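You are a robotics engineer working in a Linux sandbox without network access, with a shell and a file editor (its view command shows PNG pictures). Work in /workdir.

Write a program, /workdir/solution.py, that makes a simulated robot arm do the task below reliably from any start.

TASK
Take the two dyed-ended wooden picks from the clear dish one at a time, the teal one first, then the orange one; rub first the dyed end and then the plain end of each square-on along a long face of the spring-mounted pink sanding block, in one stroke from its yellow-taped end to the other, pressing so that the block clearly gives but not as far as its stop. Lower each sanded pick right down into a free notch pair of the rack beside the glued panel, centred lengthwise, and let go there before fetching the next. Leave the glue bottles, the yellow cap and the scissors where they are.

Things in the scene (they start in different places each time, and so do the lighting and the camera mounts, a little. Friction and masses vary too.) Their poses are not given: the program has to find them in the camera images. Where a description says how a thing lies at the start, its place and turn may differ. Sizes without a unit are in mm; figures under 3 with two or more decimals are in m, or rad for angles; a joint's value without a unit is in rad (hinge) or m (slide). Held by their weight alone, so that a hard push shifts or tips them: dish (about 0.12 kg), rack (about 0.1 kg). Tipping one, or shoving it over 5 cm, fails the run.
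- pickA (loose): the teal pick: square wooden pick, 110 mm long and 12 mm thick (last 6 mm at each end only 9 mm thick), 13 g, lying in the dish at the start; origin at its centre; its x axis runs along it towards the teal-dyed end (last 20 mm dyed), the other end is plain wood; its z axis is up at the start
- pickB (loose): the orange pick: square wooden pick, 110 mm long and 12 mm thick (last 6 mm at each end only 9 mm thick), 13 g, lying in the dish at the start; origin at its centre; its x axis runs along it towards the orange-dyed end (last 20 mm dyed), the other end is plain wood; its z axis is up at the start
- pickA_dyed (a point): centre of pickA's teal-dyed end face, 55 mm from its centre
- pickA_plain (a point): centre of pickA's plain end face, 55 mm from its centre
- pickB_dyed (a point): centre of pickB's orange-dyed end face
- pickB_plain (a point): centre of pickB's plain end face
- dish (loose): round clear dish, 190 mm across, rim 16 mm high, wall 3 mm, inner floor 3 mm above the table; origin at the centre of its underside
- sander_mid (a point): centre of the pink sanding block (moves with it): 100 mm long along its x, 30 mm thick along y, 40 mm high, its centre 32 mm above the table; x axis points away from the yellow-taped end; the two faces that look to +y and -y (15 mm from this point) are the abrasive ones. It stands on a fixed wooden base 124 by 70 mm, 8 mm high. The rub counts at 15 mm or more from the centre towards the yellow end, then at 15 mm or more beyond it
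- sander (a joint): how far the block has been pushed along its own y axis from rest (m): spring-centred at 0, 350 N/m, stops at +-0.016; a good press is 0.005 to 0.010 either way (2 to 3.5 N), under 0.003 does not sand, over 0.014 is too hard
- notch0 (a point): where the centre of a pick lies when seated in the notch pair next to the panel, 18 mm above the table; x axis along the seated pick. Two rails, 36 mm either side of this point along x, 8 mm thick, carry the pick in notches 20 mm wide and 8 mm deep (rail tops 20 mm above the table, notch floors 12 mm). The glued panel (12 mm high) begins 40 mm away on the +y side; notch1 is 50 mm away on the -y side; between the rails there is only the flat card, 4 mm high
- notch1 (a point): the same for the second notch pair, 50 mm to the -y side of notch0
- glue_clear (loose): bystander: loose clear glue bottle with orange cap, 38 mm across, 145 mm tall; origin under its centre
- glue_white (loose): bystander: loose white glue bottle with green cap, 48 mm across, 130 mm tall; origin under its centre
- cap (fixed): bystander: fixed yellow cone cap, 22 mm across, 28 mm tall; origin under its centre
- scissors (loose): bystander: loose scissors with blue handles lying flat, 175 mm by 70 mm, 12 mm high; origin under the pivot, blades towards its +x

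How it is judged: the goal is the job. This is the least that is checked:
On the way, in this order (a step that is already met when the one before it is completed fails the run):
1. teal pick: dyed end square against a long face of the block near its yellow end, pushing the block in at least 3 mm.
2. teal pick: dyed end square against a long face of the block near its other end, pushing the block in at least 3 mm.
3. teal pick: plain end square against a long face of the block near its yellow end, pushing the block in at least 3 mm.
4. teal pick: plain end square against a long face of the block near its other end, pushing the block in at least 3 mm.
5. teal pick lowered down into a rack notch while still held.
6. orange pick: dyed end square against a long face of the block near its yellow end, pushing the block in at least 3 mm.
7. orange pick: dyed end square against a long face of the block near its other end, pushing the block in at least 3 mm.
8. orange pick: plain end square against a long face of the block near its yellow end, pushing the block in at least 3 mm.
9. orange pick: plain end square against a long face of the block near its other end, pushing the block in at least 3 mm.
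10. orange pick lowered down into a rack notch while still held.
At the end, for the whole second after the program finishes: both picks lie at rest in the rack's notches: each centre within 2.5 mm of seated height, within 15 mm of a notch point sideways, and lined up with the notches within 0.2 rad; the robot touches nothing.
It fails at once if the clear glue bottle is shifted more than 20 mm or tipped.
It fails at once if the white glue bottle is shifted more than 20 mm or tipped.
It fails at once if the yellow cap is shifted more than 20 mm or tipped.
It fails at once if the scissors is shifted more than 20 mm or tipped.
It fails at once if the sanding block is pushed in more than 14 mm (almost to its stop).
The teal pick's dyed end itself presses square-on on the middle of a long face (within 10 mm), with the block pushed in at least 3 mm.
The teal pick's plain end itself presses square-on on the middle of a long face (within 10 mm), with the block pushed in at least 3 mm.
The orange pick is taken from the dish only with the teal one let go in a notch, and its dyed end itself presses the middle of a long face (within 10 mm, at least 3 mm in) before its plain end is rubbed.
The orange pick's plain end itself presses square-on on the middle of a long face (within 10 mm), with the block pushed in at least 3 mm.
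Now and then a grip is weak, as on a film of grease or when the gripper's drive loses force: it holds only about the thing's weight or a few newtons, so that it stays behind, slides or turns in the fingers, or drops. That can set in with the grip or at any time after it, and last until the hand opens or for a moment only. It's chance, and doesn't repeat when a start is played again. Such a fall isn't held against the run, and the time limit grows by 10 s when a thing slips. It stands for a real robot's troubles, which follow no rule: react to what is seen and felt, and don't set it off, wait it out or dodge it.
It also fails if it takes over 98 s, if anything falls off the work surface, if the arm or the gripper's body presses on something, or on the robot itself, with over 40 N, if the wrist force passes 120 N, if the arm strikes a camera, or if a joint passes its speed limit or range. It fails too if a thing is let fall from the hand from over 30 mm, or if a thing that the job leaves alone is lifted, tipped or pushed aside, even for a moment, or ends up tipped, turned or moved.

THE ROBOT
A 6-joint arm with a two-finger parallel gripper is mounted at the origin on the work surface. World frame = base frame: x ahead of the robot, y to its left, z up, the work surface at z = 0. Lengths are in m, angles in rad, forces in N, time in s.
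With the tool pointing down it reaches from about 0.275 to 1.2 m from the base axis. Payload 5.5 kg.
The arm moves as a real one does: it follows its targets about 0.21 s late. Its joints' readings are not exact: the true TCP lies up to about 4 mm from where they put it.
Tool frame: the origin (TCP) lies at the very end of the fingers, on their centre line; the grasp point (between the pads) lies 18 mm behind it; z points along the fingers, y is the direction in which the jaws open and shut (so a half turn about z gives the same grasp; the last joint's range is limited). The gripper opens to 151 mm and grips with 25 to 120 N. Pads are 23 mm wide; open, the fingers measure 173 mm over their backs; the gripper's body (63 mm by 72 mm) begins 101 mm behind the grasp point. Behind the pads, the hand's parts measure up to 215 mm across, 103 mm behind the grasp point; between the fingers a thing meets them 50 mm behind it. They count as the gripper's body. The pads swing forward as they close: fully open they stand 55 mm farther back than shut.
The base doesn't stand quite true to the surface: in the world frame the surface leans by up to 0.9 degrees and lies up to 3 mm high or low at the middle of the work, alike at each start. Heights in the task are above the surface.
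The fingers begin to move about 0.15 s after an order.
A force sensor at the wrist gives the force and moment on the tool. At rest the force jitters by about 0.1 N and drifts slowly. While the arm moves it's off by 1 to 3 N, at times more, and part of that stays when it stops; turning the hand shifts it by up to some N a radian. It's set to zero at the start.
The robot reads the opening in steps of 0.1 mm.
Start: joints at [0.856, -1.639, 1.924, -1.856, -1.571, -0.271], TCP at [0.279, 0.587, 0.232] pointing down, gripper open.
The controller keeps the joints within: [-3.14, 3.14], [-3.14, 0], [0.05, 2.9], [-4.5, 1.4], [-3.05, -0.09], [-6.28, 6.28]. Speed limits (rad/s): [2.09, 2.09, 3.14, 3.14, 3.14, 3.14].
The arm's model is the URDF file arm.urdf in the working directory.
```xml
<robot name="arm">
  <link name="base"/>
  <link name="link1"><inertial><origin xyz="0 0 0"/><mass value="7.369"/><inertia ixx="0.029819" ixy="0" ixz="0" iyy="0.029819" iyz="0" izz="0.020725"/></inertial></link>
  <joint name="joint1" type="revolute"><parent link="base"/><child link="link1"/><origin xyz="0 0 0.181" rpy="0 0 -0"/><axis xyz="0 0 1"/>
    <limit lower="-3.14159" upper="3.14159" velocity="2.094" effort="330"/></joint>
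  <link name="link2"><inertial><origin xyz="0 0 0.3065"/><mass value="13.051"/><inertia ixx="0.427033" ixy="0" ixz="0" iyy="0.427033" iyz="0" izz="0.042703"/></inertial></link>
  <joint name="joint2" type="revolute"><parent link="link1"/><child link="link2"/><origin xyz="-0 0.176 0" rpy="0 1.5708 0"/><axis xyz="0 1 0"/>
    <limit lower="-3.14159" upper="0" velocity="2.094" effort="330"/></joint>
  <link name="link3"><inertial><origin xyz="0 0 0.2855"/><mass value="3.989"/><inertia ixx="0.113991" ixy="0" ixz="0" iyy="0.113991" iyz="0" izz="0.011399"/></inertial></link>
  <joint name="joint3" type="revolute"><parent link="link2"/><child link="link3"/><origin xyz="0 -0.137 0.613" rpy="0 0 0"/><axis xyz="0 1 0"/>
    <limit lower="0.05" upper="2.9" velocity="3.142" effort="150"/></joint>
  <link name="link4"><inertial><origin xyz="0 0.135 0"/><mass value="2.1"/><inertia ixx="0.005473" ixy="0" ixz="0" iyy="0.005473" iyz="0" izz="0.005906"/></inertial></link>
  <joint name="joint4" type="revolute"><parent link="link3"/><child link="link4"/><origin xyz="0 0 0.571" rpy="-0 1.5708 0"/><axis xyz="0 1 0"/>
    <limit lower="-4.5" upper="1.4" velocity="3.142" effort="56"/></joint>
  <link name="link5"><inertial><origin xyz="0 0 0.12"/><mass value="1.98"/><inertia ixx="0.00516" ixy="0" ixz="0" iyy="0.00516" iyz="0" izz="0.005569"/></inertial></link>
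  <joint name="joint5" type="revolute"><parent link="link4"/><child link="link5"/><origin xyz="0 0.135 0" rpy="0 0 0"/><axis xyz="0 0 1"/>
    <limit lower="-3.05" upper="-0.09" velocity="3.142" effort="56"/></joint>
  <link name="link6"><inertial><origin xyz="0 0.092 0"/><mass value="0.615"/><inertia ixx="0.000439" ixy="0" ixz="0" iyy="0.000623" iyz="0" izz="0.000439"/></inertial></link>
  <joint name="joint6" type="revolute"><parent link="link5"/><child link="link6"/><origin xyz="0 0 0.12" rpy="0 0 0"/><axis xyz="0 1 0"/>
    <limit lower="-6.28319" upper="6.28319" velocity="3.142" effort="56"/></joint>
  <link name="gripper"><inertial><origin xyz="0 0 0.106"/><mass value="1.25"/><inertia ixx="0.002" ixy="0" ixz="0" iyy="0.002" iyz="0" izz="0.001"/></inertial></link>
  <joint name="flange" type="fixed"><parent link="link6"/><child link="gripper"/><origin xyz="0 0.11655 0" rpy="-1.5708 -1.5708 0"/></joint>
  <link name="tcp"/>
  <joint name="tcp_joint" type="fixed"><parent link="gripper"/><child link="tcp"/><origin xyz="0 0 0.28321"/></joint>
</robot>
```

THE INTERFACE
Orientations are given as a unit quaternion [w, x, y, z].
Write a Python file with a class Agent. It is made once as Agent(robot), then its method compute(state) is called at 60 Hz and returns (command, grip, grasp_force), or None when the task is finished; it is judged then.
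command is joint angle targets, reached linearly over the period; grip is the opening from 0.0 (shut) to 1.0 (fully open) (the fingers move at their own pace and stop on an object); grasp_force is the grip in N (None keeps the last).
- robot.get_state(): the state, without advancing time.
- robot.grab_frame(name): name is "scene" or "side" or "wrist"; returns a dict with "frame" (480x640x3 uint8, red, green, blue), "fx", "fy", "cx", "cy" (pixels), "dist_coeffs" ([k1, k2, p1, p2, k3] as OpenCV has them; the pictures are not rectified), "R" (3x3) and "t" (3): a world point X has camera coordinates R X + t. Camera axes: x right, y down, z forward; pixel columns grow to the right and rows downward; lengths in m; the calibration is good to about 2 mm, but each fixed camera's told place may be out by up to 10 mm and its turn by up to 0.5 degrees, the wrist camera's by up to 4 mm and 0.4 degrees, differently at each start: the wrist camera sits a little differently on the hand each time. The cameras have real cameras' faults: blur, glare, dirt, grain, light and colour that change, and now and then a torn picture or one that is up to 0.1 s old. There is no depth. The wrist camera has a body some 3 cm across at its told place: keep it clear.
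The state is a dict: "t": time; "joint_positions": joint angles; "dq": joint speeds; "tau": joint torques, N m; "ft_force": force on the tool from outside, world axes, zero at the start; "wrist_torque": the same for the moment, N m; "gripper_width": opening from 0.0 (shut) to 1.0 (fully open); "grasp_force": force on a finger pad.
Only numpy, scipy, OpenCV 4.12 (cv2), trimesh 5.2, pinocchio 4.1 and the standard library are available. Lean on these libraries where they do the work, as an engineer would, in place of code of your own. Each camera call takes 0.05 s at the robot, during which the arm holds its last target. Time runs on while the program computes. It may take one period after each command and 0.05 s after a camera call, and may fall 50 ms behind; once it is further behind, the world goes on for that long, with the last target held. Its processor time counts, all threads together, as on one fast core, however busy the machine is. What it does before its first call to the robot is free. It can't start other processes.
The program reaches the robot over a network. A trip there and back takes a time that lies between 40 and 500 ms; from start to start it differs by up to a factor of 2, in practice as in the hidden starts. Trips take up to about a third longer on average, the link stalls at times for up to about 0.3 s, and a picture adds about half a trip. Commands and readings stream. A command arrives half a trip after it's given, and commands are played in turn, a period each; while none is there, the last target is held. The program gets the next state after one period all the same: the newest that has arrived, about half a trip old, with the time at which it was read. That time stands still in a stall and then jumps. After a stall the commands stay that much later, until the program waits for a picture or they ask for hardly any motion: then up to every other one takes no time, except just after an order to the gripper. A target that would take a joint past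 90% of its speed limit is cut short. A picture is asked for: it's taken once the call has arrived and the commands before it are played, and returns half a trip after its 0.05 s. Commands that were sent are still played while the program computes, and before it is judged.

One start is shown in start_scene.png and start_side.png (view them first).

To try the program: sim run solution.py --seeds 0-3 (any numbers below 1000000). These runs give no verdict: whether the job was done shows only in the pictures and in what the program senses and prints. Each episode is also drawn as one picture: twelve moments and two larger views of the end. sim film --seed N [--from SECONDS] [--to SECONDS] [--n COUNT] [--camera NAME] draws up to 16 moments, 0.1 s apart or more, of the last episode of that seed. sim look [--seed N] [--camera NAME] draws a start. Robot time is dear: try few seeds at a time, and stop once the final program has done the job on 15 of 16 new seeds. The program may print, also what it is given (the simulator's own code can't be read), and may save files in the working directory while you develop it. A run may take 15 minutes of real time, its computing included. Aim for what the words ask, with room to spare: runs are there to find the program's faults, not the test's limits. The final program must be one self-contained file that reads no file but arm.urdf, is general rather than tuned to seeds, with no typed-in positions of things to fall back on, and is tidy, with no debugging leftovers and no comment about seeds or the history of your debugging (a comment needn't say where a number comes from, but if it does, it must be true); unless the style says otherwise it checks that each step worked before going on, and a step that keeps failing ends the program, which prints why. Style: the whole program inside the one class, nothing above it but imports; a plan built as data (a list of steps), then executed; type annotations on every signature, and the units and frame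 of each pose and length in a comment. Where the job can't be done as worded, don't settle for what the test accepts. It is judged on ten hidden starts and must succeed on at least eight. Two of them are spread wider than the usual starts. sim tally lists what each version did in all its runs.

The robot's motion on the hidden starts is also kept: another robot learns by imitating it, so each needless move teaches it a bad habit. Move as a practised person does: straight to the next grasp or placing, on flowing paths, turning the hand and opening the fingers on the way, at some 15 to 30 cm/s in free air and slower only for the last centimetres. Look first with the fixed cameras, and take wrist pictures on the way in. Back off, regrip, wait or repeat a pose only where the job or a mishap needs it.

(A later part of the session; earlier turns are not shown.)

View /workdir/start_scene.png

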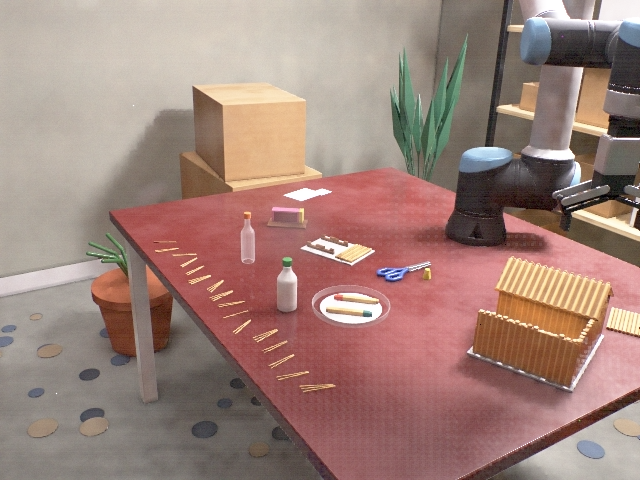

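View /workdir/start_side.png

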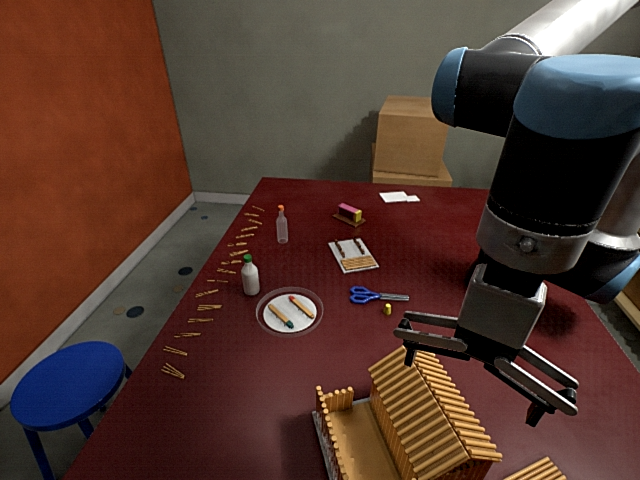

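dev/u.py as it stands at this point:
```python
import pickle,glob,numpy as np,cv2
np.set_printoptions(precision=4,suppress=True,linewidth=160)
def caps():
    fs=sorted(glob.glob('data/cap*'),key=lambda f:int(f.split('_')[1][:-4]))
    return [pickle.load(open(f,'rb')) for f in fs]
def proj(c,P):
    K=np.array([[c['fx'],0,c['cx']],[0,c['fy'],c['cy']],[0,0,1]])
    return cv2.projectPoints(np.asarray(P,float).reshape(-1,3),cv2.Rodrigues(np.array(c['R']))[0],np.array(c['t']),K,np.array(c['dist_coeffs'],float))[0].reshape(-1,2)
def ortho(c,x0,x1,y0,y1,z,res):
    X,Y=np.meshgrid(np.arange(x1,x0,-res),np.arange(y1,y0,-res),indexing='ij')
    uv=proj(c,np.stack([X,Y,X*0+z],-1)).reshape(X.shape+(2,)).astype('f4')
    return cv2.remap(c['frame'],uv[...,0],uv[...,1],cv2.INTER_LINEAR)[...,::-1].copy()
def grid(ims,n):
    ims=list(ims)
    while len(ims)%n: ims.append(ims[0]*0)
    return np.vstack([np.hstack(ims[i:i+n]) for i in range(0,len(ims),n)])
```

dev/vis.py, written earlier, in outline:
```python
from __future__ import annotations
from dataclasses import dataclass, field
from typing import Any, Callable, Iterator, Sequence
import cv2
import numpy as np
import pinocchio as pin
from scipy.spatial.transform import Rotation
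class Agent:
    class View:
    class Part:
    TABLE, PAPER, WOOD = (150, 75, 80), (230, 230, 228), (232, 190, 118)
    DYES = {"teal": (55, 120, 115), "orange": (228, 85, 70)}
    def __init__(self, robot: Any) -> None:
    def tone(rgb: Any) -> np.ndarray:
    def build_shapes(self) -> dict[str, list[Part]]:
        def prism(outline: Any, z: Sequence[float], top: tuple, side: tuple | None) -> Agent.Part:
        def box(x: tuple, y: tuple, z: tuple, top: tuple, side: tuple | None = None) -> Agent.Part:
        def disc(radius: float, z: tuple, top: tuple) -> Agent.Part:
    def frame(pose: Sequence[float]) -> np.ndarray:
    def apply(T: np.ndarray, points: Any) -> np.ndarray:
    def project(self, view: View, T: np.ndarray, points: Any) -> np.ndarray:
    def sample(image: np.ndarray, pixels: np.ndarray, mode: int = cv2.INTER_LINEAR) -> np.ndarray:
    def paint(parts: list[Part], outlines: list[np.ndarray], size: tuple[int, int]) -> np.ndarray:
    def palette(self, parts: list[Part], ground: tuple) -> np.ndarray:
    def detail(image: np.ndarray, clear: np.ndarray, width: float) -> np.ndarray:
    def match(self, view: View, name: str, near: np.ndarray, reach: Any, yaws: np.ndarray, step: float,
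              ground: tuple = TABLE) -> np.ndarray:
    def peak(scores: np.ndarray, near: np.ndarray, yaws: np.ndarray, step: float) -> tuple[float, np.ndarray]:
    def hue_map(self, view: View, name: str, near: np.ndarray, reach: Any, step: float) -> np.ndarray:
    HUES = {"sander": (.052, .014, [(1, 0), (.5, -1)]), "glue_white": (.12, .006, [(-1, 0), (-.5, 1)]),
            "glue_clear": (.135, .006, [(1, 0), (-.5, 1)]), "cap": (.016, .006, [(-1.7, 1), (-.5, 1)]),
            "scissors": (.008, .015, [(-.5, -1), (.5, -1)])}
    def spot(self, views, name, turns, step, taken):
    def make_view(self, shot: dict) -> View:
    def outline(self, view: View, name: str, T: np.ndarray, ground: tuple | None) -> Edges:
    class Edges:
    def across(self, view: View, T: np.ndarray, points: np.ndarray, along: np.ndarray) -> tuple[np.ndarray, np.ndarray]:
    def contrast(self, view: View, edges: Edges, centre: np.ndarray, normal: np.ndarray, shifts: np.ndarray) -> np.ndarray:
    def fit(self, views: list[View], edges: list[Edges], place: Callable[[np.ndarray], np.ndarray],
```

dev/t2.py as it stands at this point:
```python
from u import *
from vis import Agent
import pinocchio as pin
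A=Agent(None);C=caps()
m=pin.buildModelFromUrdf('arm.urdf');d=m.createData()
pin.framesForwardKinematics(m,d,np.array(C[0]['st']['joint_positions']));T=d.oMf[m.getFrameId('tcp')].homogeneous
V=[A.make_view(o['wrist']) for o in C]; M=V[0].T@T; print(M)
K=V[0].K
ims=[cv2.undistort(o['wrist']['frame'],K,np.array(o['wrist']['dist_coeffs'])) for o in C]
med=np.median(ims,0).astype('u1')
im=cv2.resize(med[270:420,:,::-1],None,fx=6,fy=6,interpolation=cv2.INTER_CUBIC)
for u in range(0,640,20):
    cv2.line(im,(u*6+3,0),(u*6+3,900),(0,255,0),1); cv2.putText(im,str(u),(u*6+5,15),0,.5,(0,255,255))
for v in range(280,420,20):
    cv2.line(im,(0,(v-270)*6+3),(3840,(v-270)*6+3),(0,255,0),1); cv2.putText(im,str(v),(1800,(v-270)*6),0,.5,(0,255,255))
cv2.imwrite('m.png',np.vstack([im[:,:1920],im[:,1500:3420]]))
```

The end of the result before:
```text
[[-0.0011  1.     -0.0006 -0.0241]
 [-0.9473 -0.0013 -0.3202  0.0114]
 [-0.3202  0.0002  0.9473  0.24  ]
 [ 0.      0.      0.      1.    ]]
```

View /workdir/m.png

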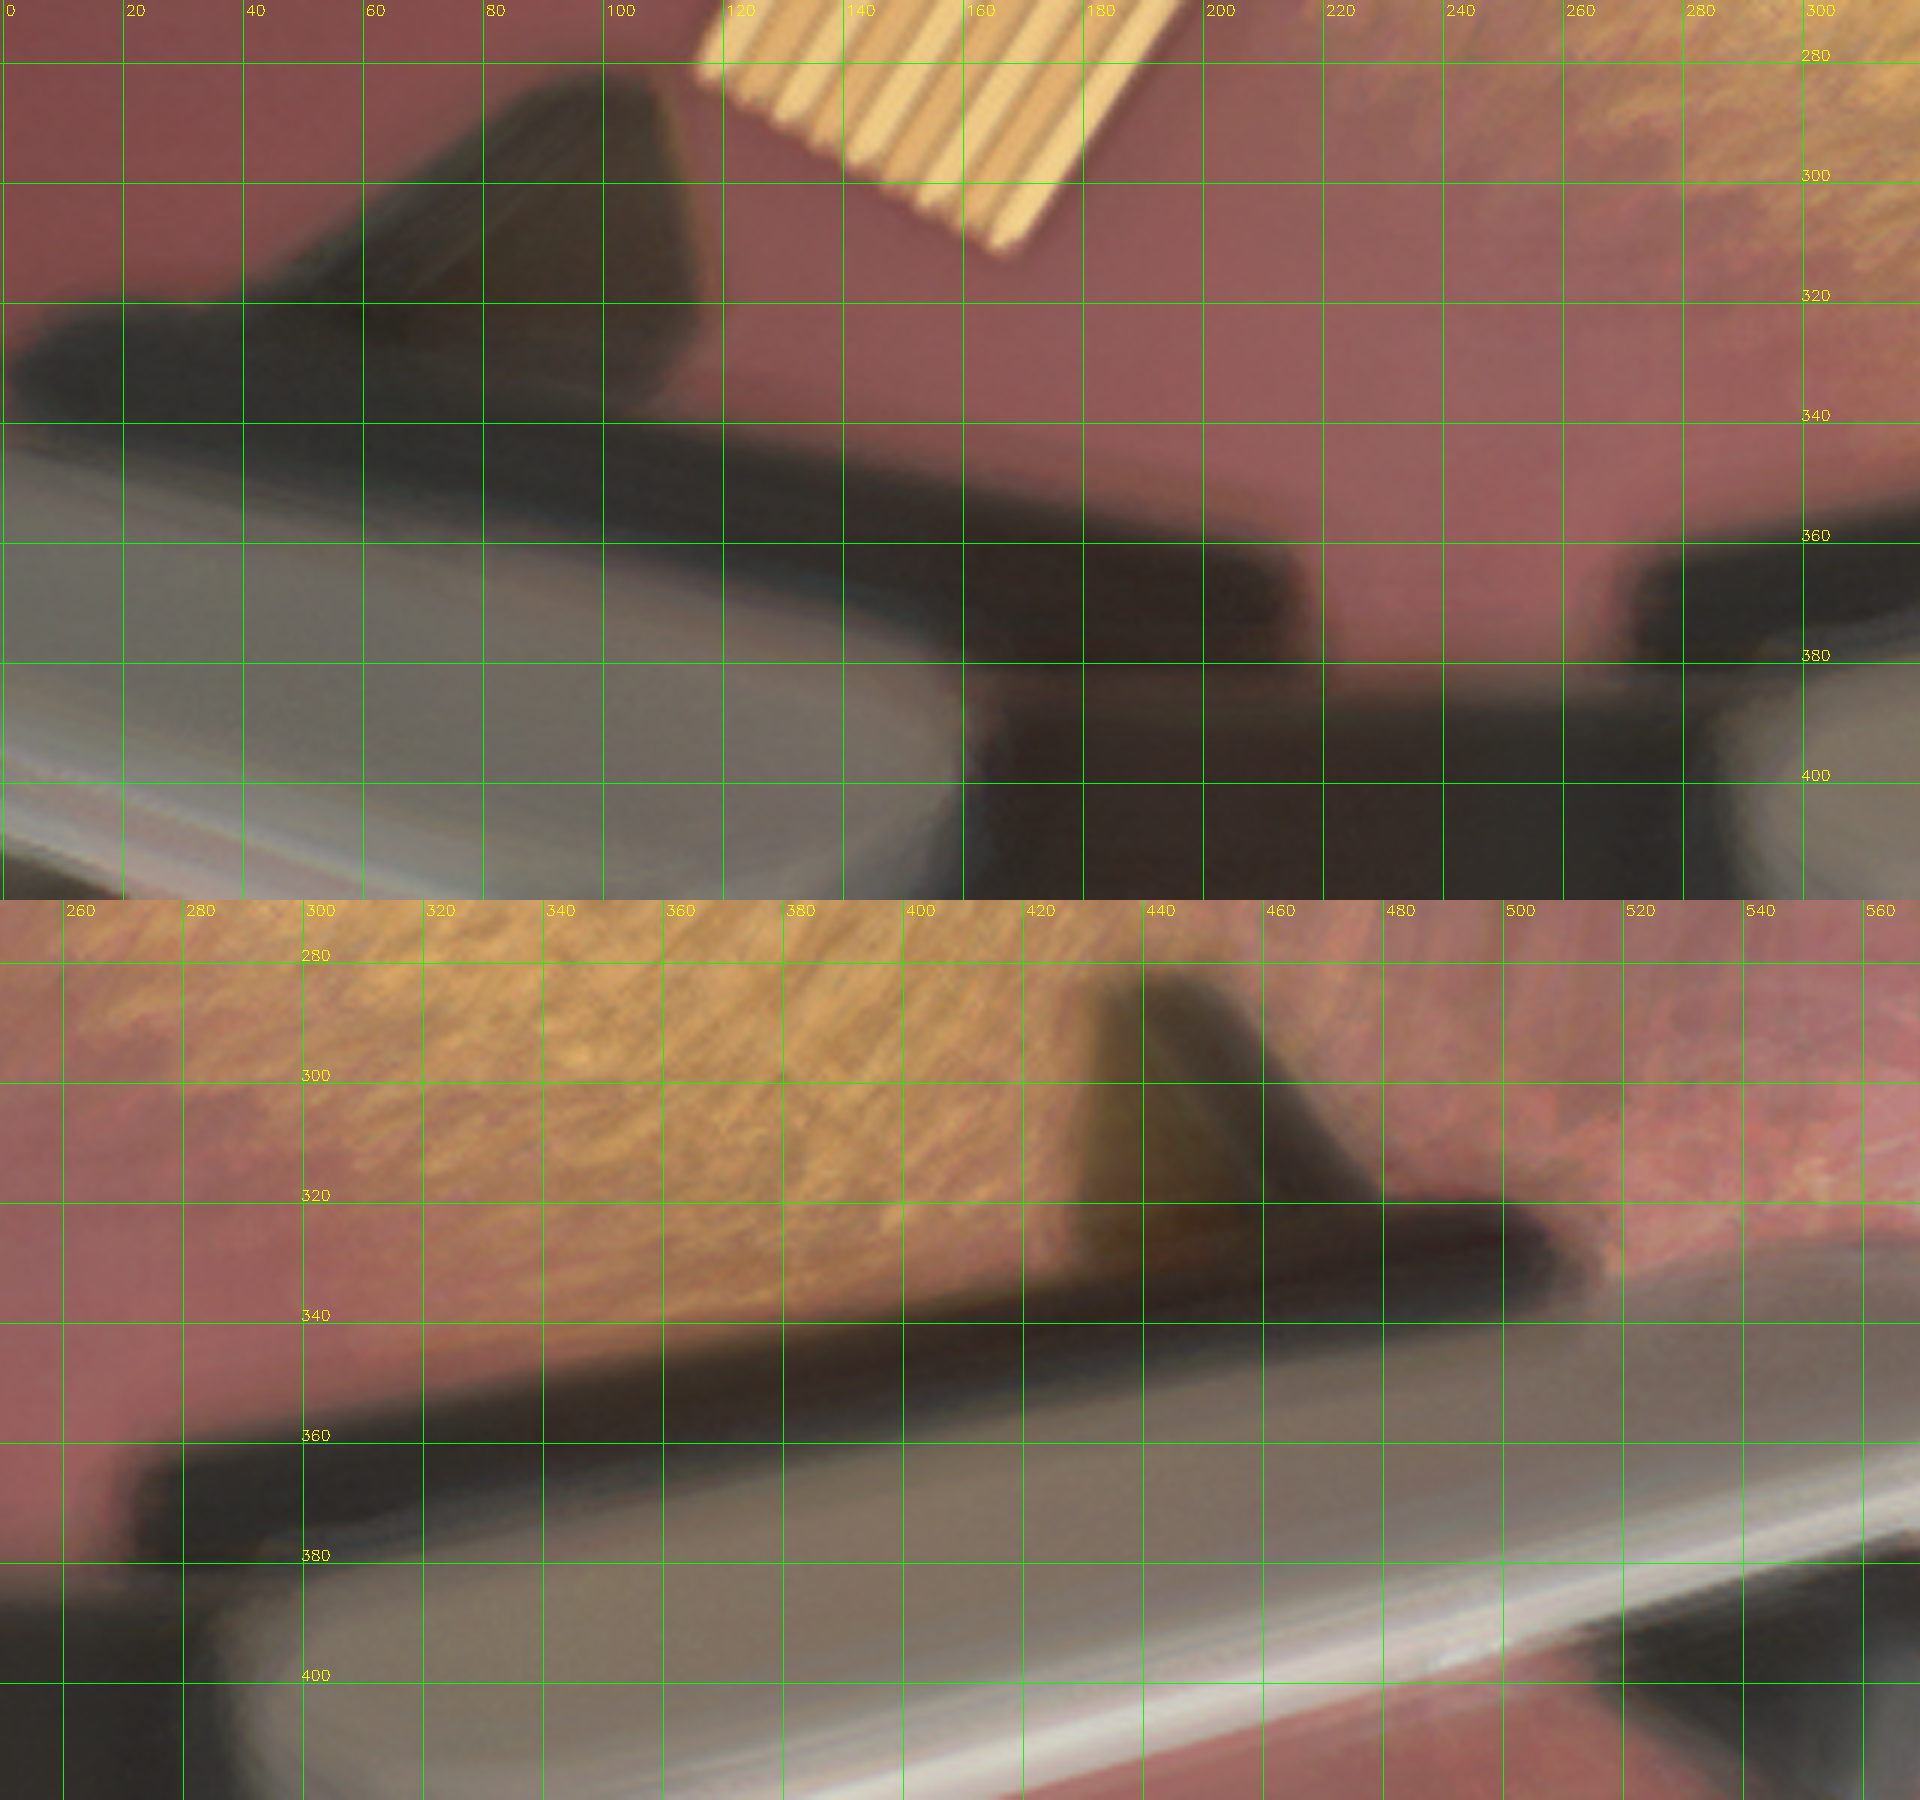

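```bash
cd /workdir; cat >> dev/vis.py <<'E'

    def hand_edges(self) -> Edges:
        points, along, change = [], [], []
        for side in (1, -1):
            for a, b in np.array(self.HAND_OUTLINE) * (1, side, 1) / 1000:
                count = int(np.linalg.norm(b - a) / 0.0015) + 1
                points += list(np.linspace(a, b, count))
                along += [side * (b - a) / np.linalg.norm(b - a)] * count
        return self.Edges(np.array(points), np.array(along), np.tile([-1.0, -0.6, -0.4], (len(points), 1)))

    def calibrate(self, view: View, tool: np.ndarray):
        mount, edges = view.T @ tool, self.hand_edges()
        def place(p): return np.linalg.inv(view.T) @ self.frame(p) @ mount
        centre, normal = self.across(view, tool, edges.points, edges.along)
        shifts = np.arange(-24.0, 25)
        strength = cv2.GaussianBlur(np.minimum(self.contrast(view, edges, centre, normal, shifts), .3), (9, 1), 1.5)
        grid = np.mgrid[-5:6, -5:6, -5:6].reshape(3, -1).T * 0.001
        slope = np.stack([((self.project(view, place([*d, 0]), edges.points) - centre) * normal).sum(1) * 1000 for d in np.eye(3) / 1000])
        index = np.clip(np.int32(np.round(grid @ slope)) + 24, 0, 48)
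        start = np.append(grid[strength[np.arange(len(centre)), index].sum(1).argmax()], np.zeros(3))
        return self.fit([view], [edges], place, np.zeros(6), [.002] * 3 + [.002] * 3, start, (4, 2, 2))
E
cat > dev/t2.py <<'E'
from u import *
from vis import Agent
import pinocchio as pin
from scipy.optimize import least_squares
A=Agent(None);C=caps()
m=pin.buildModelFromUrdf('arm.urdf');d=m.createData()
pin.framesForwardKinematics(m,d,np.array(C[0]['st']['joint_positions']));T=d.oMf[m.getFrameId('tcp')].homogeneous
V=[A.make_view(o['wrist']) for o in C]; M=V[0].T@T; K=V[0].K
def bp(u,v,Z): return A.apply(np.linalg.inv(M),np.linalg.inv(K)@[u,v,1]*Z/1000)*1000
H=np.array([[bp(50,313,153),bp(86,286,176)],[bp(93,282.5,179),bp(105,282.5,179)],[bp(110,288,181),bp(116,319,187)],[bp(118,341.5,129),bp(205,358.5,118)],[bp(217,367,117),bp(217.5,378,117)],[bp(228,385,100),bp(230,385,100)*[1,0,1]]])
print(H)
for it in range(5):
    A.HAND_OUTLINE=H; X=[];S=[];Q=[]
    for v in V:
        x,q=A.calibrate(v,T); X.append(x);S.append(A.dbg[2][0]);Q.append(q)
    X=np.array(X); print(it,'mean',X.mean(0)*1000,'sd',X.std(0)*1000,np.sort(Q)[[0,1,2,24]])
    X0=X-X.mean(0)
    cnt=[int(np.linalg.norm(b-a)/1.5)+1 for a,b in H]
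    def res(h):
        h=h.reshape(H.shape)
        P=np.vstack([np.linspace(a,b,c) for s in (1,-1) for (a,b),c in zip(h*(1,s,1)/1000,cnt)])
        r=[((A.project(v,np.linalg.inv(v.T)@A.frame(x)@M,P)-s[0])*s[1]).sum(1)*s[2] for v,x,s in zip(V,X0,S)]
        return np.r_[np.concatenate(r),(h-H).ravel()*1.]
    H=least_squares(res,H.ravel(),loss='cauchy',f_scale=.7).x.reshape(H.shape)
print(repr(H.round(1).tolist())); print(np.c_[X*1000,Q].round(2)[:16]); print(np.linalg.norm(X[:,:3],axis=1).max())
ims=[]
for i in np.argsort(Q)[:3]:
    im=cv2.resize(cv2.undistort(C[i]['wrist']['frame'],K,np.array(C[i]['wrist']['dist_coeffs']))[270:400,:520,::-1],None,fx=3,fy=3)
    for p in A.project(V[i],np.linalg.inv(V[i].T)@A.frame(X[i])@M,A.hand_edges().points): cv2.circle(im,np.int32((p-[0,270]+.5)*3),1,(0,255,0),-1)
    ims.append(im)
cv2.imwrite('m.png',np.vstack(ims))
E
OMP_NUM_THREADS=1 python dev/t2.py
```

View /workdir/m.png

```text
[[[  12.594   -84.0614  -87.5769]
  [  12.9536  -83.9231  -63.1769]]

 [[  13.2139  -82.5227  -59.9225]
  [  13.2075  -76.9691  -59.9258]]

 [[   9.9324  -75.7618  -58.922 ]
  [  -6.8617  -76.1904  -58.2653]]

 [[  15.3173  -44.4283 -111.9993]
  [  16.5309  -12.0497 -123.2078]]

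 [[  14.6901   -8.1167 -124.8865]
  [  11.5338   -7.9697 -125.9534]]

 [[  20.8661   -0.5983 -140.7454]
  [  20.8655   -0.     -140.7458]]]
0 mean [ 0.2108 -0.1729 -0.0685  2.1844  0.7291  0.6809] sd [1.3817 1.7365 1.6727 1.3548 0.5738 0.4409] [0.6167 0.675  0.675  0.8333]
1 mean [-0.098  -0.0737  0.1101 -0.0618  0.2877  0.2237] sd [1.4299 1.7239 1.6565 0.9948 0.5638 0.509 ] [0.298  0.3232 0.3333 0.3788]
2 mean [-0.0239  0.0609 -0.0655  0.1237  0.194   0.1787] sd [1.4198 1.7118 1.6708 1.0342 0.6348 0.4445] [0.3131 0.3283 0.3283 0.3889]
3 mean [-0.0068  0.0461 -0.0537  0.16    0.126   0.1475] sd [1.4312 1.7012 1.6913 1.1362 0.7215 0.4735] [0.3182 0.3232 0.3384 0.399 ]
4 mean [ 0.0004  0.0152 -0.0244  0.1612  0.0638  0.04  ] sd [1.4244 1.7136 1.6921 1.1479 0.805  0.4665] [0.3131 0.3333 0.3384 0.404 ]
[[[13.4, -83.9, -87.6], [12.9, -84.5, -63.2]], [[13.3, -82.3, -58.6], [13.1, -76.8, -59.0]], [[9.9, -74.7, -59.6], [-6.9, -74.4, -60.1]], [[22.0, 76.7, -154.7], [14.5, -9.5, -124.2]], [[15.1, -7.8, -126.2], [11.8, -8.2, -127.2]], [[20.7, -0.6, -140.5], [20.9, -0.0, -140.7]]]
[[ 1.61  2.63 -0.79 -1.52 -0.64 -0.33  0.34]
 [-2.43  1.22 -0.03 -0.74 -0.34  0.32  0.41]
 [ 0.27  0.34 -1.29 -1.5  -0.24 -0.45  0.4 ]
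 [ 0.74  2.32  2.01 -0.04  0.71 -0.3   0.38]
 [ 0.3  -1.83  3.03 -0.78 -0.52 -0.26  0.41]
 [ 1.21 -3.2   0.85 -0.72  0.29 -0.3   0.38]
 [ 1.42  0.43 -2.77  0.55  0.24  0.25  0.37]
 [-0.74  0.04 -0.51  0.27 -0.61 -0.04  0.41]
 [-1.11  0.68 -0.    0.98  0.82 -0.06  0.4 ]
 [ 1.86  0.28 -0.79 -0.05  0.75  0.08  0.31]
 [-2.08  1.37  2.42 -1.36 -1.55 -0.12  0.42]
 [ 1.71  2.4   2.22  0.55  0.51 -0.32  0.41]
 [-0.09 -0.95 -2.6   0.03 -0.9  -0.03  0.41]
 [ 2.12  0.54 -1.61  0.36  1.97  0.43  0.39]
 [ 1.12  1.52  0.02 -0.03 -0.76 -0.15  0.4 ]
 [-3.23 -0.27 -2.31 -0.39 -1.33 -0.75  0.42]]
0.003984143078822037
```

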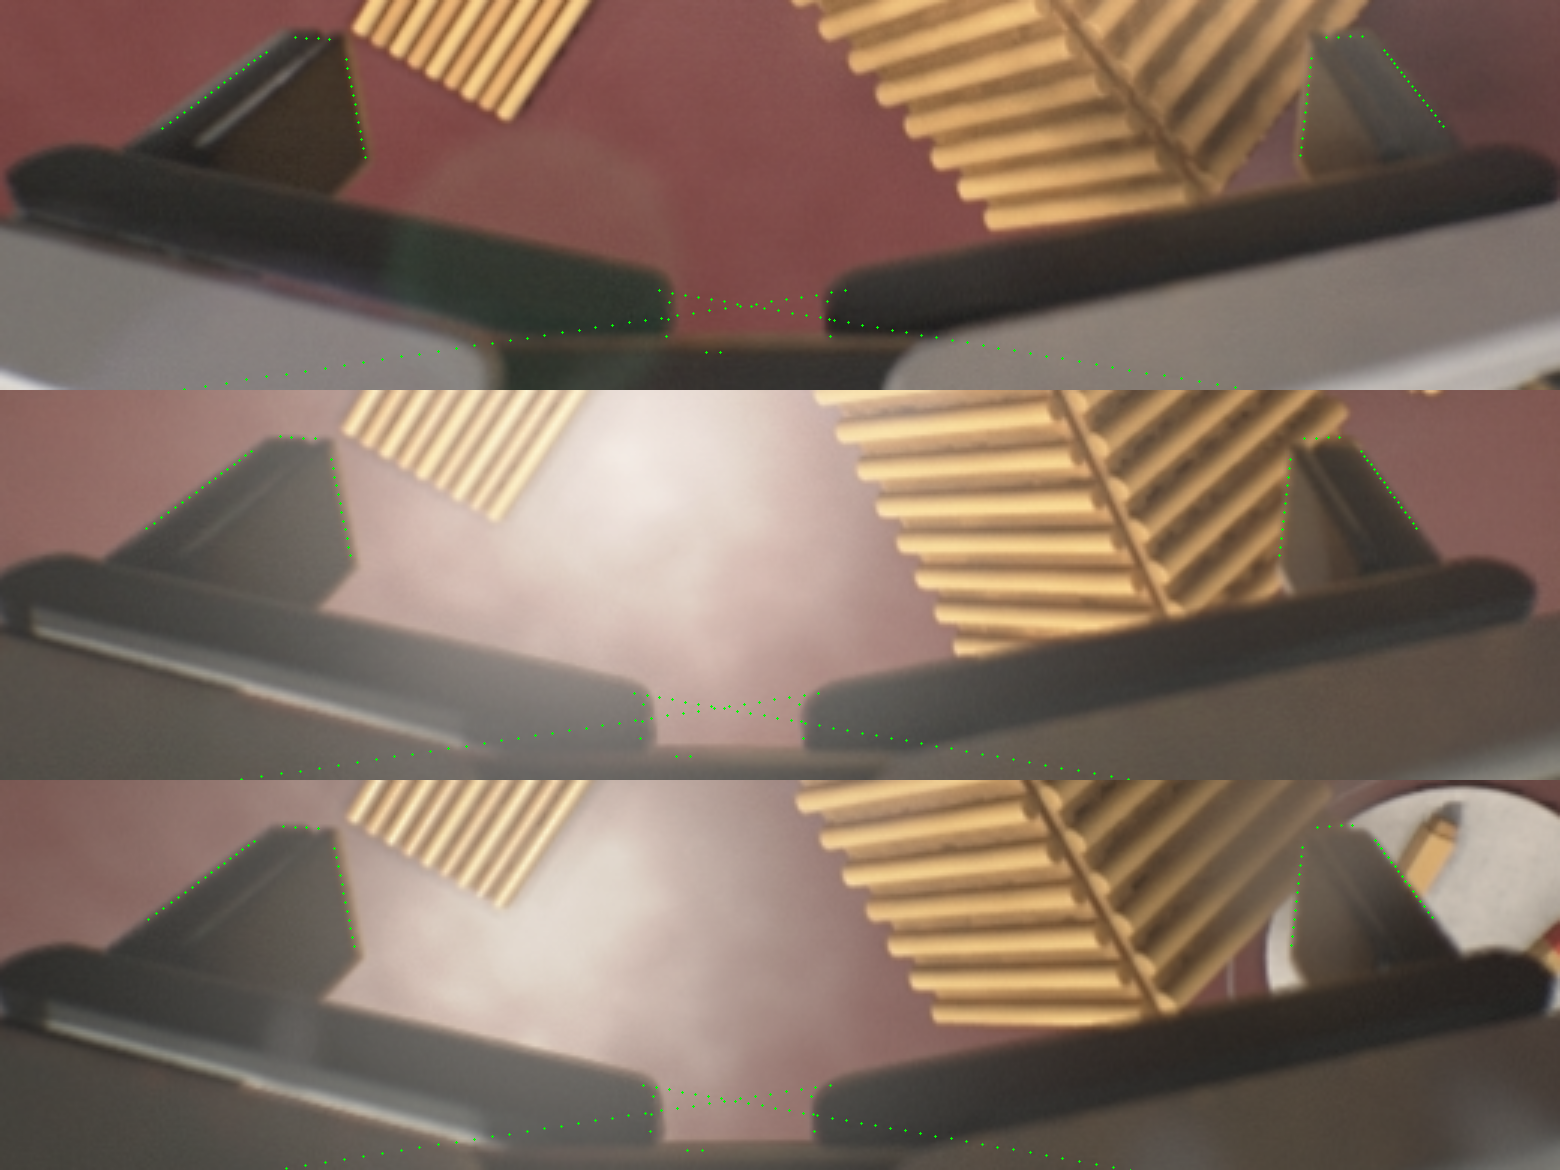

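```bash
cd /workdir; python - <<'E'
s=open('dev/t2.py').read()
s=s.replace(",[bp(228,385,100),bp(230,385,100)*[1,0,1]]","").replace("bp(118,341.5,129)","bp(122,342.3,129)")
s=s.replace("return np.r_[np.concatenate(r),(h-H).ravel()*1.]","r=np.concatenate(r); return np.r_[r/np.sqrt(1+np.abs(r)),(h-H).ravel()*2.]").replace(",loss='cauchy',f_scale=.7","").replace("print(H)\n","").replace("[:16]","[:6]")
open('dev/t2.py','w').write(s)
E
OMP_NUM_THREADS=1 python dev/t2.py
```

View /workdir/m.png

```text
0 mean [ 0.1997 -0.189  -0.0551  2.0996  0.7282  0.6273] sd [1.3797 1.7341 1.6784 1.286  0.5658 0.4275] [0.6271 0.6864 0.7034 0.8475]
1 mean [ 0.0134  0.0734 -0.0758  0.8672  0.2509  0.3868] sd [1.4283 1.728  1.7167 1.497  0.5594 0.5661] [0.7586 0.7672 0.7931 0.9483]
2 mean [ 0.0356  0.0439 -0.0408  0.5878  0.0894  0.1426] sd [1.4729 1.7441 1.7253 1.5003 0.6291 0.5654] [0.7672 0.8362 0.8448 0.9741]
3 mean [ 0.0303  0.0276 -0.0139  0.468   0.0481  0.078 ] sd [1.4672 1.7447 1.7305 1.5079 0.7132 0.556 ] [0.7414 0.8276 0.8448 0.9828]
4 mean [ 0.0262  0.0272 -0.0092  0.3902  0.0485  0.0674] sd [1.4612 1.7502 1.7371 1.5057 0.7384 0.542 ] [0.7241 0.8276 0.8448 0.9741]
[[[13.3, -84.0, -87.6], [12.9, -84.4, -63.2]], [[13.6, -82.4, -59.3], [13.4, -76.9, -59.5]], [[9.9, -74.8, -59.5], [-6.9, -74.3, -60.1]], [[10.9, -40.2, -106.6], [14.2, -10.7, -120.8]], [[15.0, -7.8, -125.8], [12.0, -8.2, -127.1]]]
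[[ 1.56  2.26 -0.09 -1.05  0.44 -0.65  0.84]
 [-2.59  1.2  -0.11 -1.67 -0.1   0.29  0.99]
 [ 0.17 -0.   -0.86 -1.78 -0.1  -0.91  1.  ]
 [ 0.64  2.2   2.04 -0.89  0.85 -0.5   0.96]
 [ 0.27 -1.64  2.86 -0.78 -0.43  0.55  0.98]
 [ 1.18 -3.53  1.89  0.25  1.39 -0.16  0.84]]
0.004312222123143453
```

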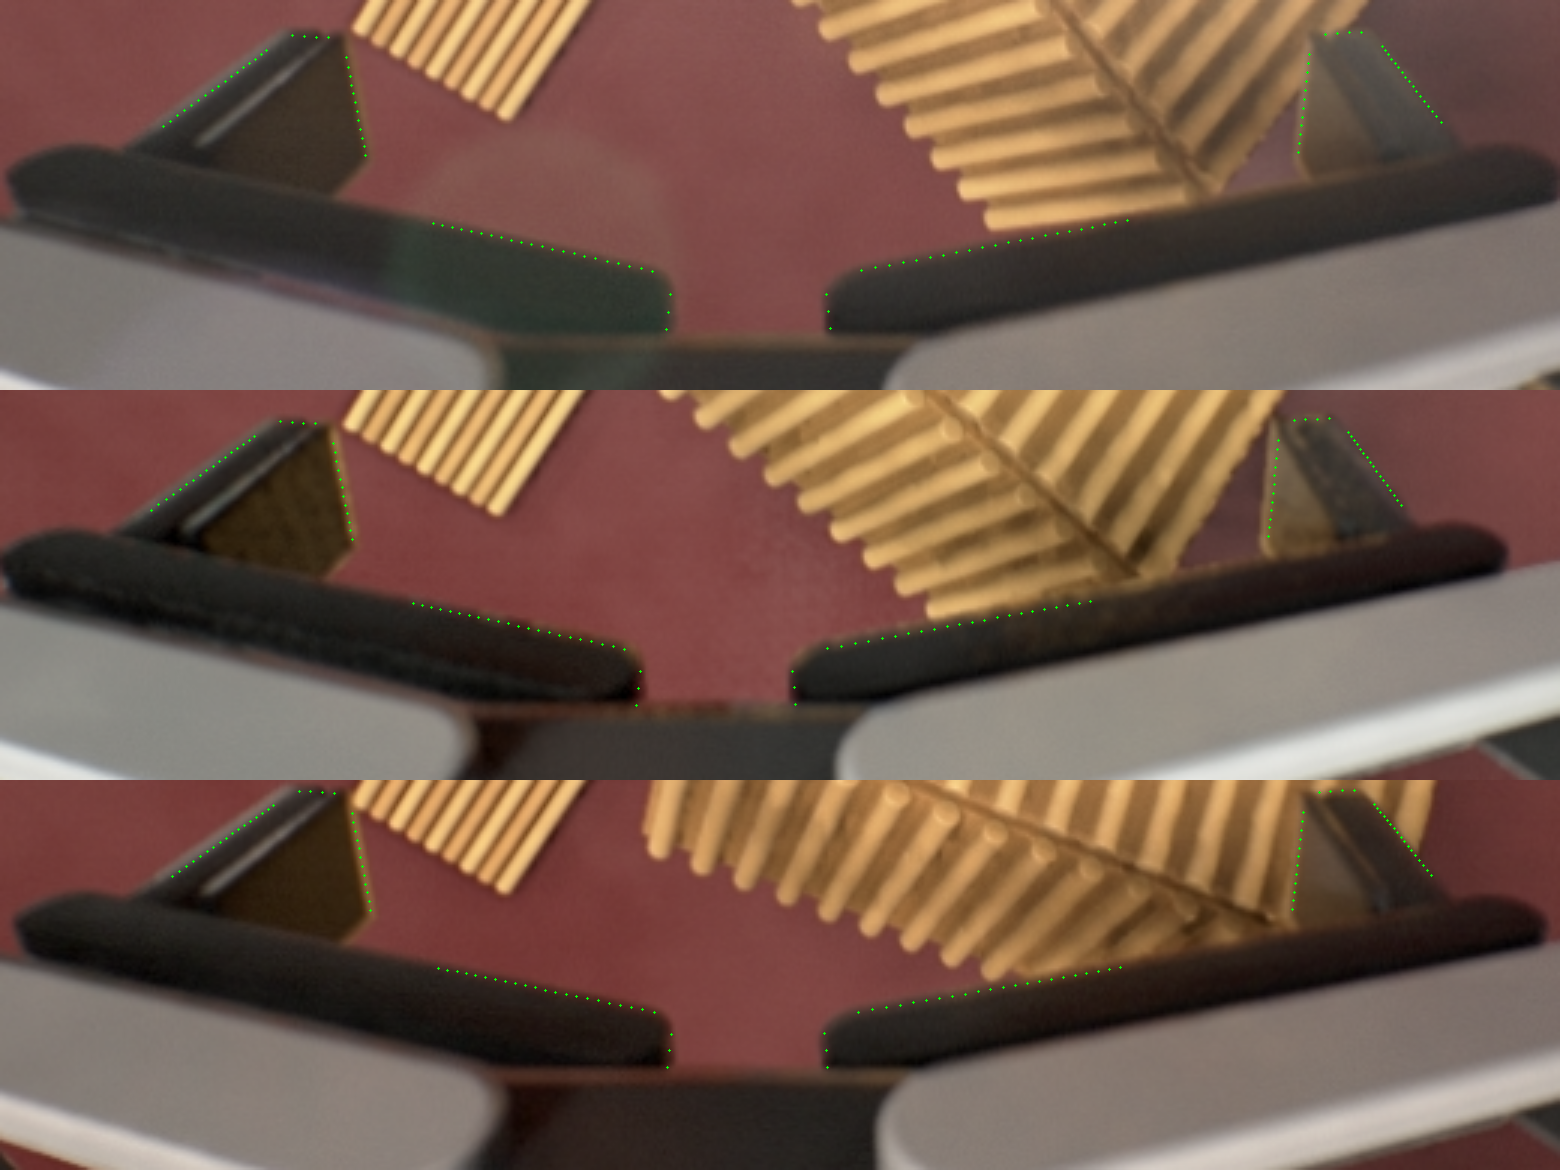

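```bash
cd /workdir; cat >> dev/vis.py <<'E'
    HAND_OUTLINE = (((13.3, -84.0, -87.6), (12.9, -84.4, -63.2)), ((13.6, -82.4, -59.3), (13.4, -76.9, -59.5)),
                    ((9.9, -74.8, -59.5), (-6.9, -74.3, -60.1)), ((10.9, -40.2, -106.6), (14.2, -10.7, -120.8)),
                    ((15.0, -7.8, -125.8), (12.0, -8.2, -127.1)))
E
cat > dev/t3.py <<'E'
from u import *
from vis import Agent
import pinocchio as pin,time
A=Agent(None);C=caps()
m=pin.buildModelFromUrdf('arm.urdf');d=m.createData()
pin.framesForwardKinematics(m,d,np.array(C[0]['st']['joint_positions']));T=d.oMf[m.getFrameId('tcp')].homogeneous
x,q=A.calibrate(A.make_view(C[1]['wrist']),T); D=A.frame(x)
log,P=pickle.load(open('data/e1.pkl','rb'))
ims=[]
for i,name,g,ground in [(1,'sander',[.537,.16,0,0],A.TABLE),(2,'sander',[.537,.16,0,0],A.TABLE),(3,'sander',[.537,.16,0,0],A.TABLE),(4,'sander',[.537,.16,0,0],A.TABLE),(5,'sander',[.537,.16,0,0],A.TABLE),(7,'rack',[.585,-.13,0,-.1],A.TABLE),(9,'rack',[.585,-.13,0,-.1],A.TABLE),(7,'teal',[.51,-.36,0.009,2.1],A.PAPER),(11,'teal',[.51,-.36,0.009,2.1],A.PAPER),(13,'teal',[.51,-.36,0.009,2.1],A.PAPER),(7,'orange',[.55,-.33,0.009,1.9],A.PAPER),(11,'orange',[.55,-.33,0.009,1.9],A.PAPER),(13,'orange',[.55,-.33,0.009,1.9],A.PAPER)]:
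    t=time.process_time()
    v=A.make_view(P[i]); v.T=D@v.T
    w=P[i]['st']['gripper_width']*151
    cv2.fillPoly(v.clear,[np.int32([[0,480],[160-w,262],[240-w,262],[250-w,238],[310+w,238],[310+w,262],[350+w,262],[370+w/2,480]])],0)
    g=np.array(g); yaws=g[3]+np.arange(-4,5)*.06
    s,p=A.peak(A.match(v,name,g,.03,yaws,.002,ground),g,yaws,.002); p=np.r_[p,0,0]; x=p
    for r in ((4,3),(2,1.5)):
        e=A.outline(v,name,A.frame(x),ground)
        x,q=A.fit([v],[e],A.frame,p,[.01,.01,.005,.1,.005,.005],x,r)
    print(i,name,round(s,2),x*1000,round(q,2),len(e.points),round(time.process_time()-t,3))
    if i in(3,7,9,13,1) and not(i==7 and name!='rack'):
        c=np.int32(A.project(v,A.frame(x),[[0,0,0]])[0])-[150,100]; c=np.maximum(c,0)
        im=cv2.resize(cv2.undistort(P[i]['frame'],v.K,np.array(P[i]['dist_coeffs']))[c[1]:c[1]+200,c[0]:c[0]+300,::-1],None,fx=3,fy=3,interpolation=cv2.INTER_CUBIC)
        for p,mi in zip(A.project(v,A.frame(x),e.points),A.dbg[0]): cv2.circle(im,np.int32((p-c+.5)*3),1,(0,160,0) if abs(mi)<.7 else (255,0,0),-1)
        ims.append(im)
    if name=='rack':
        k=np.round(np.c_[e.points*(np.abs(e.along)<.5)]*1000,1)
        ce,no=A.across(v,A.frame(x),e.points,e.along)
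        for key in np.unique(k,axis=0):
            j=(k==key).all(1)
            if j.sum()>7:
                ax=0 if key[0] else 1
                gr=((A.project(v,A.frame(x),e.points+np.eye(3)[ax]*.001)-ce)*no).sum(1)
                print('   ',key,j.sum(),round(np.median(-A.dbg[0][j]/gr[j]),2))
cv2.imwrite('m.png',grid(ims,2))
E
OMP_NUM_THREADS=1 python dev/t3.py
```

View /workdir/m.png

```text
1 sander 0.29 [531.9493 167.5078   0.8481  56.5939  -0.1227  -0.8896] 0.99 108 0.038
2 sander 0.68 [532.1474 167.9732   2.7688  64.5095   0.7054  -3.4801] 0.68 297 0.039
3 sander 0.67 [532.3887 168.1519   0.3015  64.9581   0.9788   1.2428] 0.74 297 0.038
4 sander 0.8 [531.5278 167.8825   3.4657  47.7258  -3.5044  -5.8624] 0.79 333 0.038
5 sander 0.81 [532.8714 167.5001   1.0188  64.5242  -0.4506  -0.541 ] 0.87 331 0.038
7 rack 0.7 [ 577.81   -129.4918   -1.2373 -105.7516    1.6485    2.2905] 0.87 387 0.061
    [-32.   0.   4.] 14 -0.54
    [  0. -80.   4.] 32 0.0
    [-0. 40.  7.] 26 -1.16
    [ 0. 40.  9.] 26 -1.37
    [ 0. 96.  9.] 32 -0.08
    [  0. 102.   4.] 36 0.18
    [32. -0. 12.] 12 0.48
    [32. -0. 20.] 17 0.9
    [40.  0.  4.] 29 -0.16
    [56.  0.  7.] 17 -0.18
    [56.  0.  9.] 17 -0.05
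    [63.  0.  0.] 55 -0.16
    [63. -0.  4.] 56 0.14
9 rack 0.67 [ 577.7315 -129.5815   -0.8037 -105.9016   -0.9395    4.8208] 0.83 437 0.061
    [  0. -80.   4.] 45 -0.02
    [ 0. 40.  7.] 23 -0.96
    [ 0. 40.  9.] 19 -1.31
    [-0. 96.  9.] 32 0.03
    [ -0. 102.   4.] 35 0.07
    [32. -0. 12.] 16 0.52
    [32. -0. 20.] 22 0.98
    [40.  0.  4.] 38 -0.09
    [56.  0.  7.] 23 -0.49
    [56.  0.  9.] 23 -0.25
    [63.  0.  0.] 73 -0.17
    [63.  0.  4.] 62 0.19
7 teal 0.74 [ 497.9506 -374.4921    3.2615 2187.195    -0.4182    0.297 ] 1.0 73 0.031
11 teal 0.5 [ 499.6923 -370.7304    7.1787 2192.7196   -0.1214    0.4438] 1.0 35 0.029
13 teal 0.6 [ 500.9242 -371.4616    9.1203 2191.6187    0.056     0.0928] 1.0 43 0.029
7 orange 0.85 [ 553.787  -340.0089    2.4579 1967.5327   -0.5758    0.6426] 1.0 75 0.029
11 orange 0.88 [ 556.0675 -336.1045    6.9618 1970.5412    0.0725   -0.7269] 0.96 74 0.028
13 orange 0.82 [ 556.3302 -337.0665   10.8373 1973.8431   -0.0523   -0.3606] 0.92 78 0.029
```

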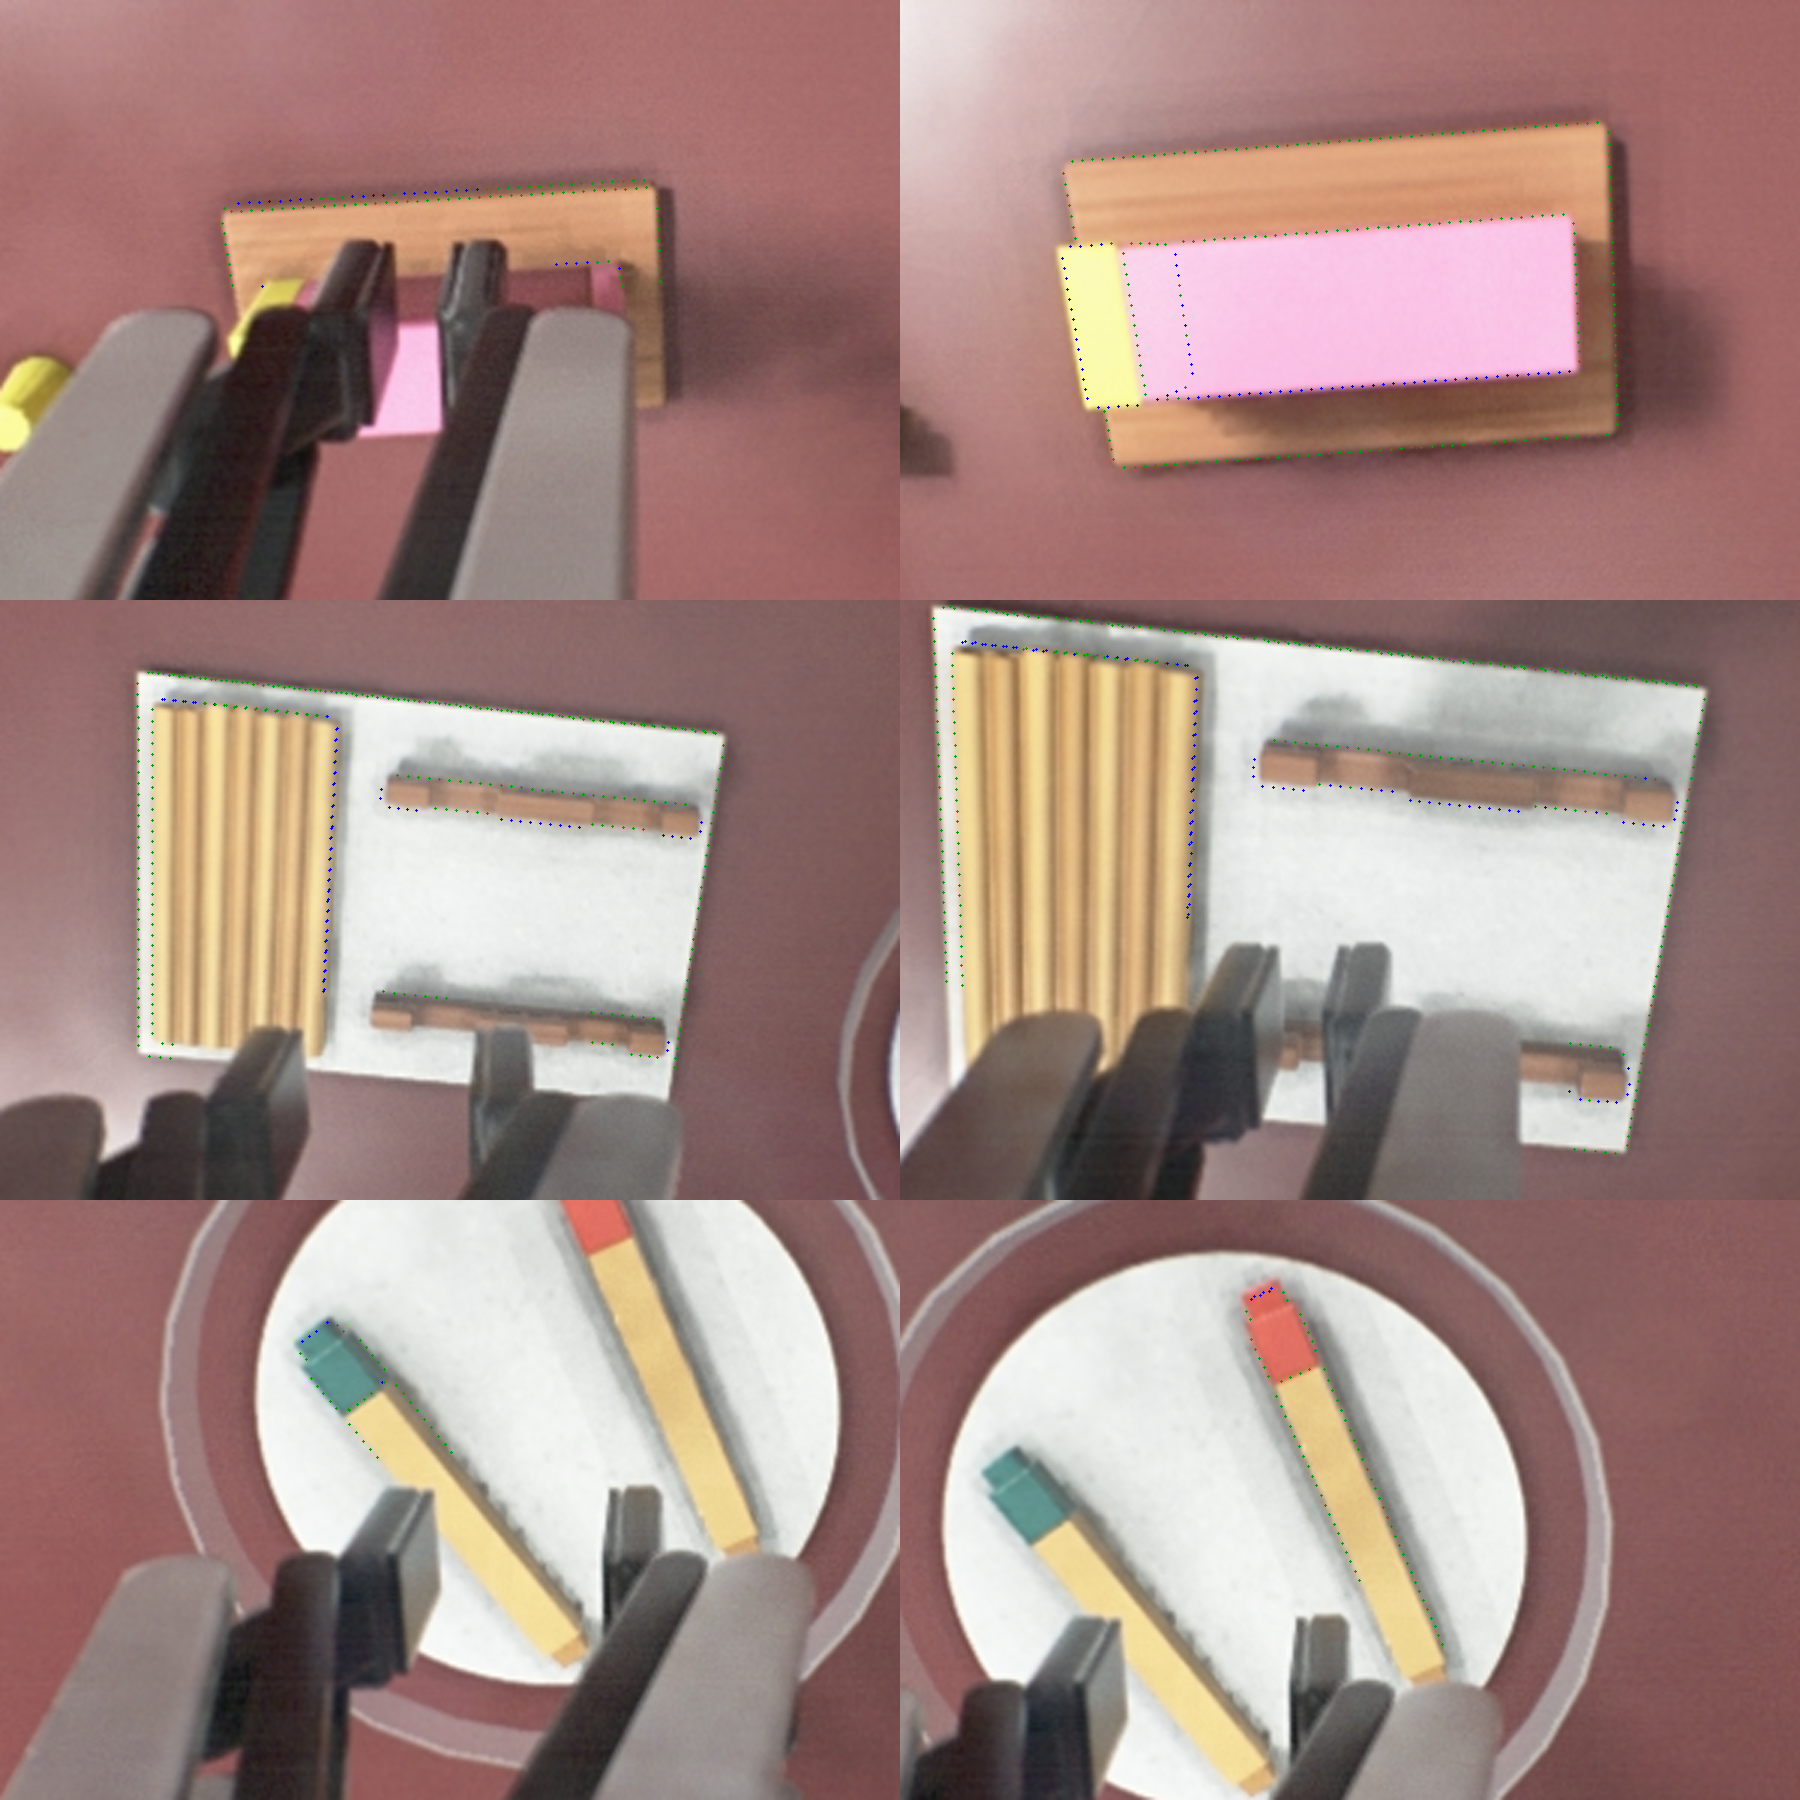

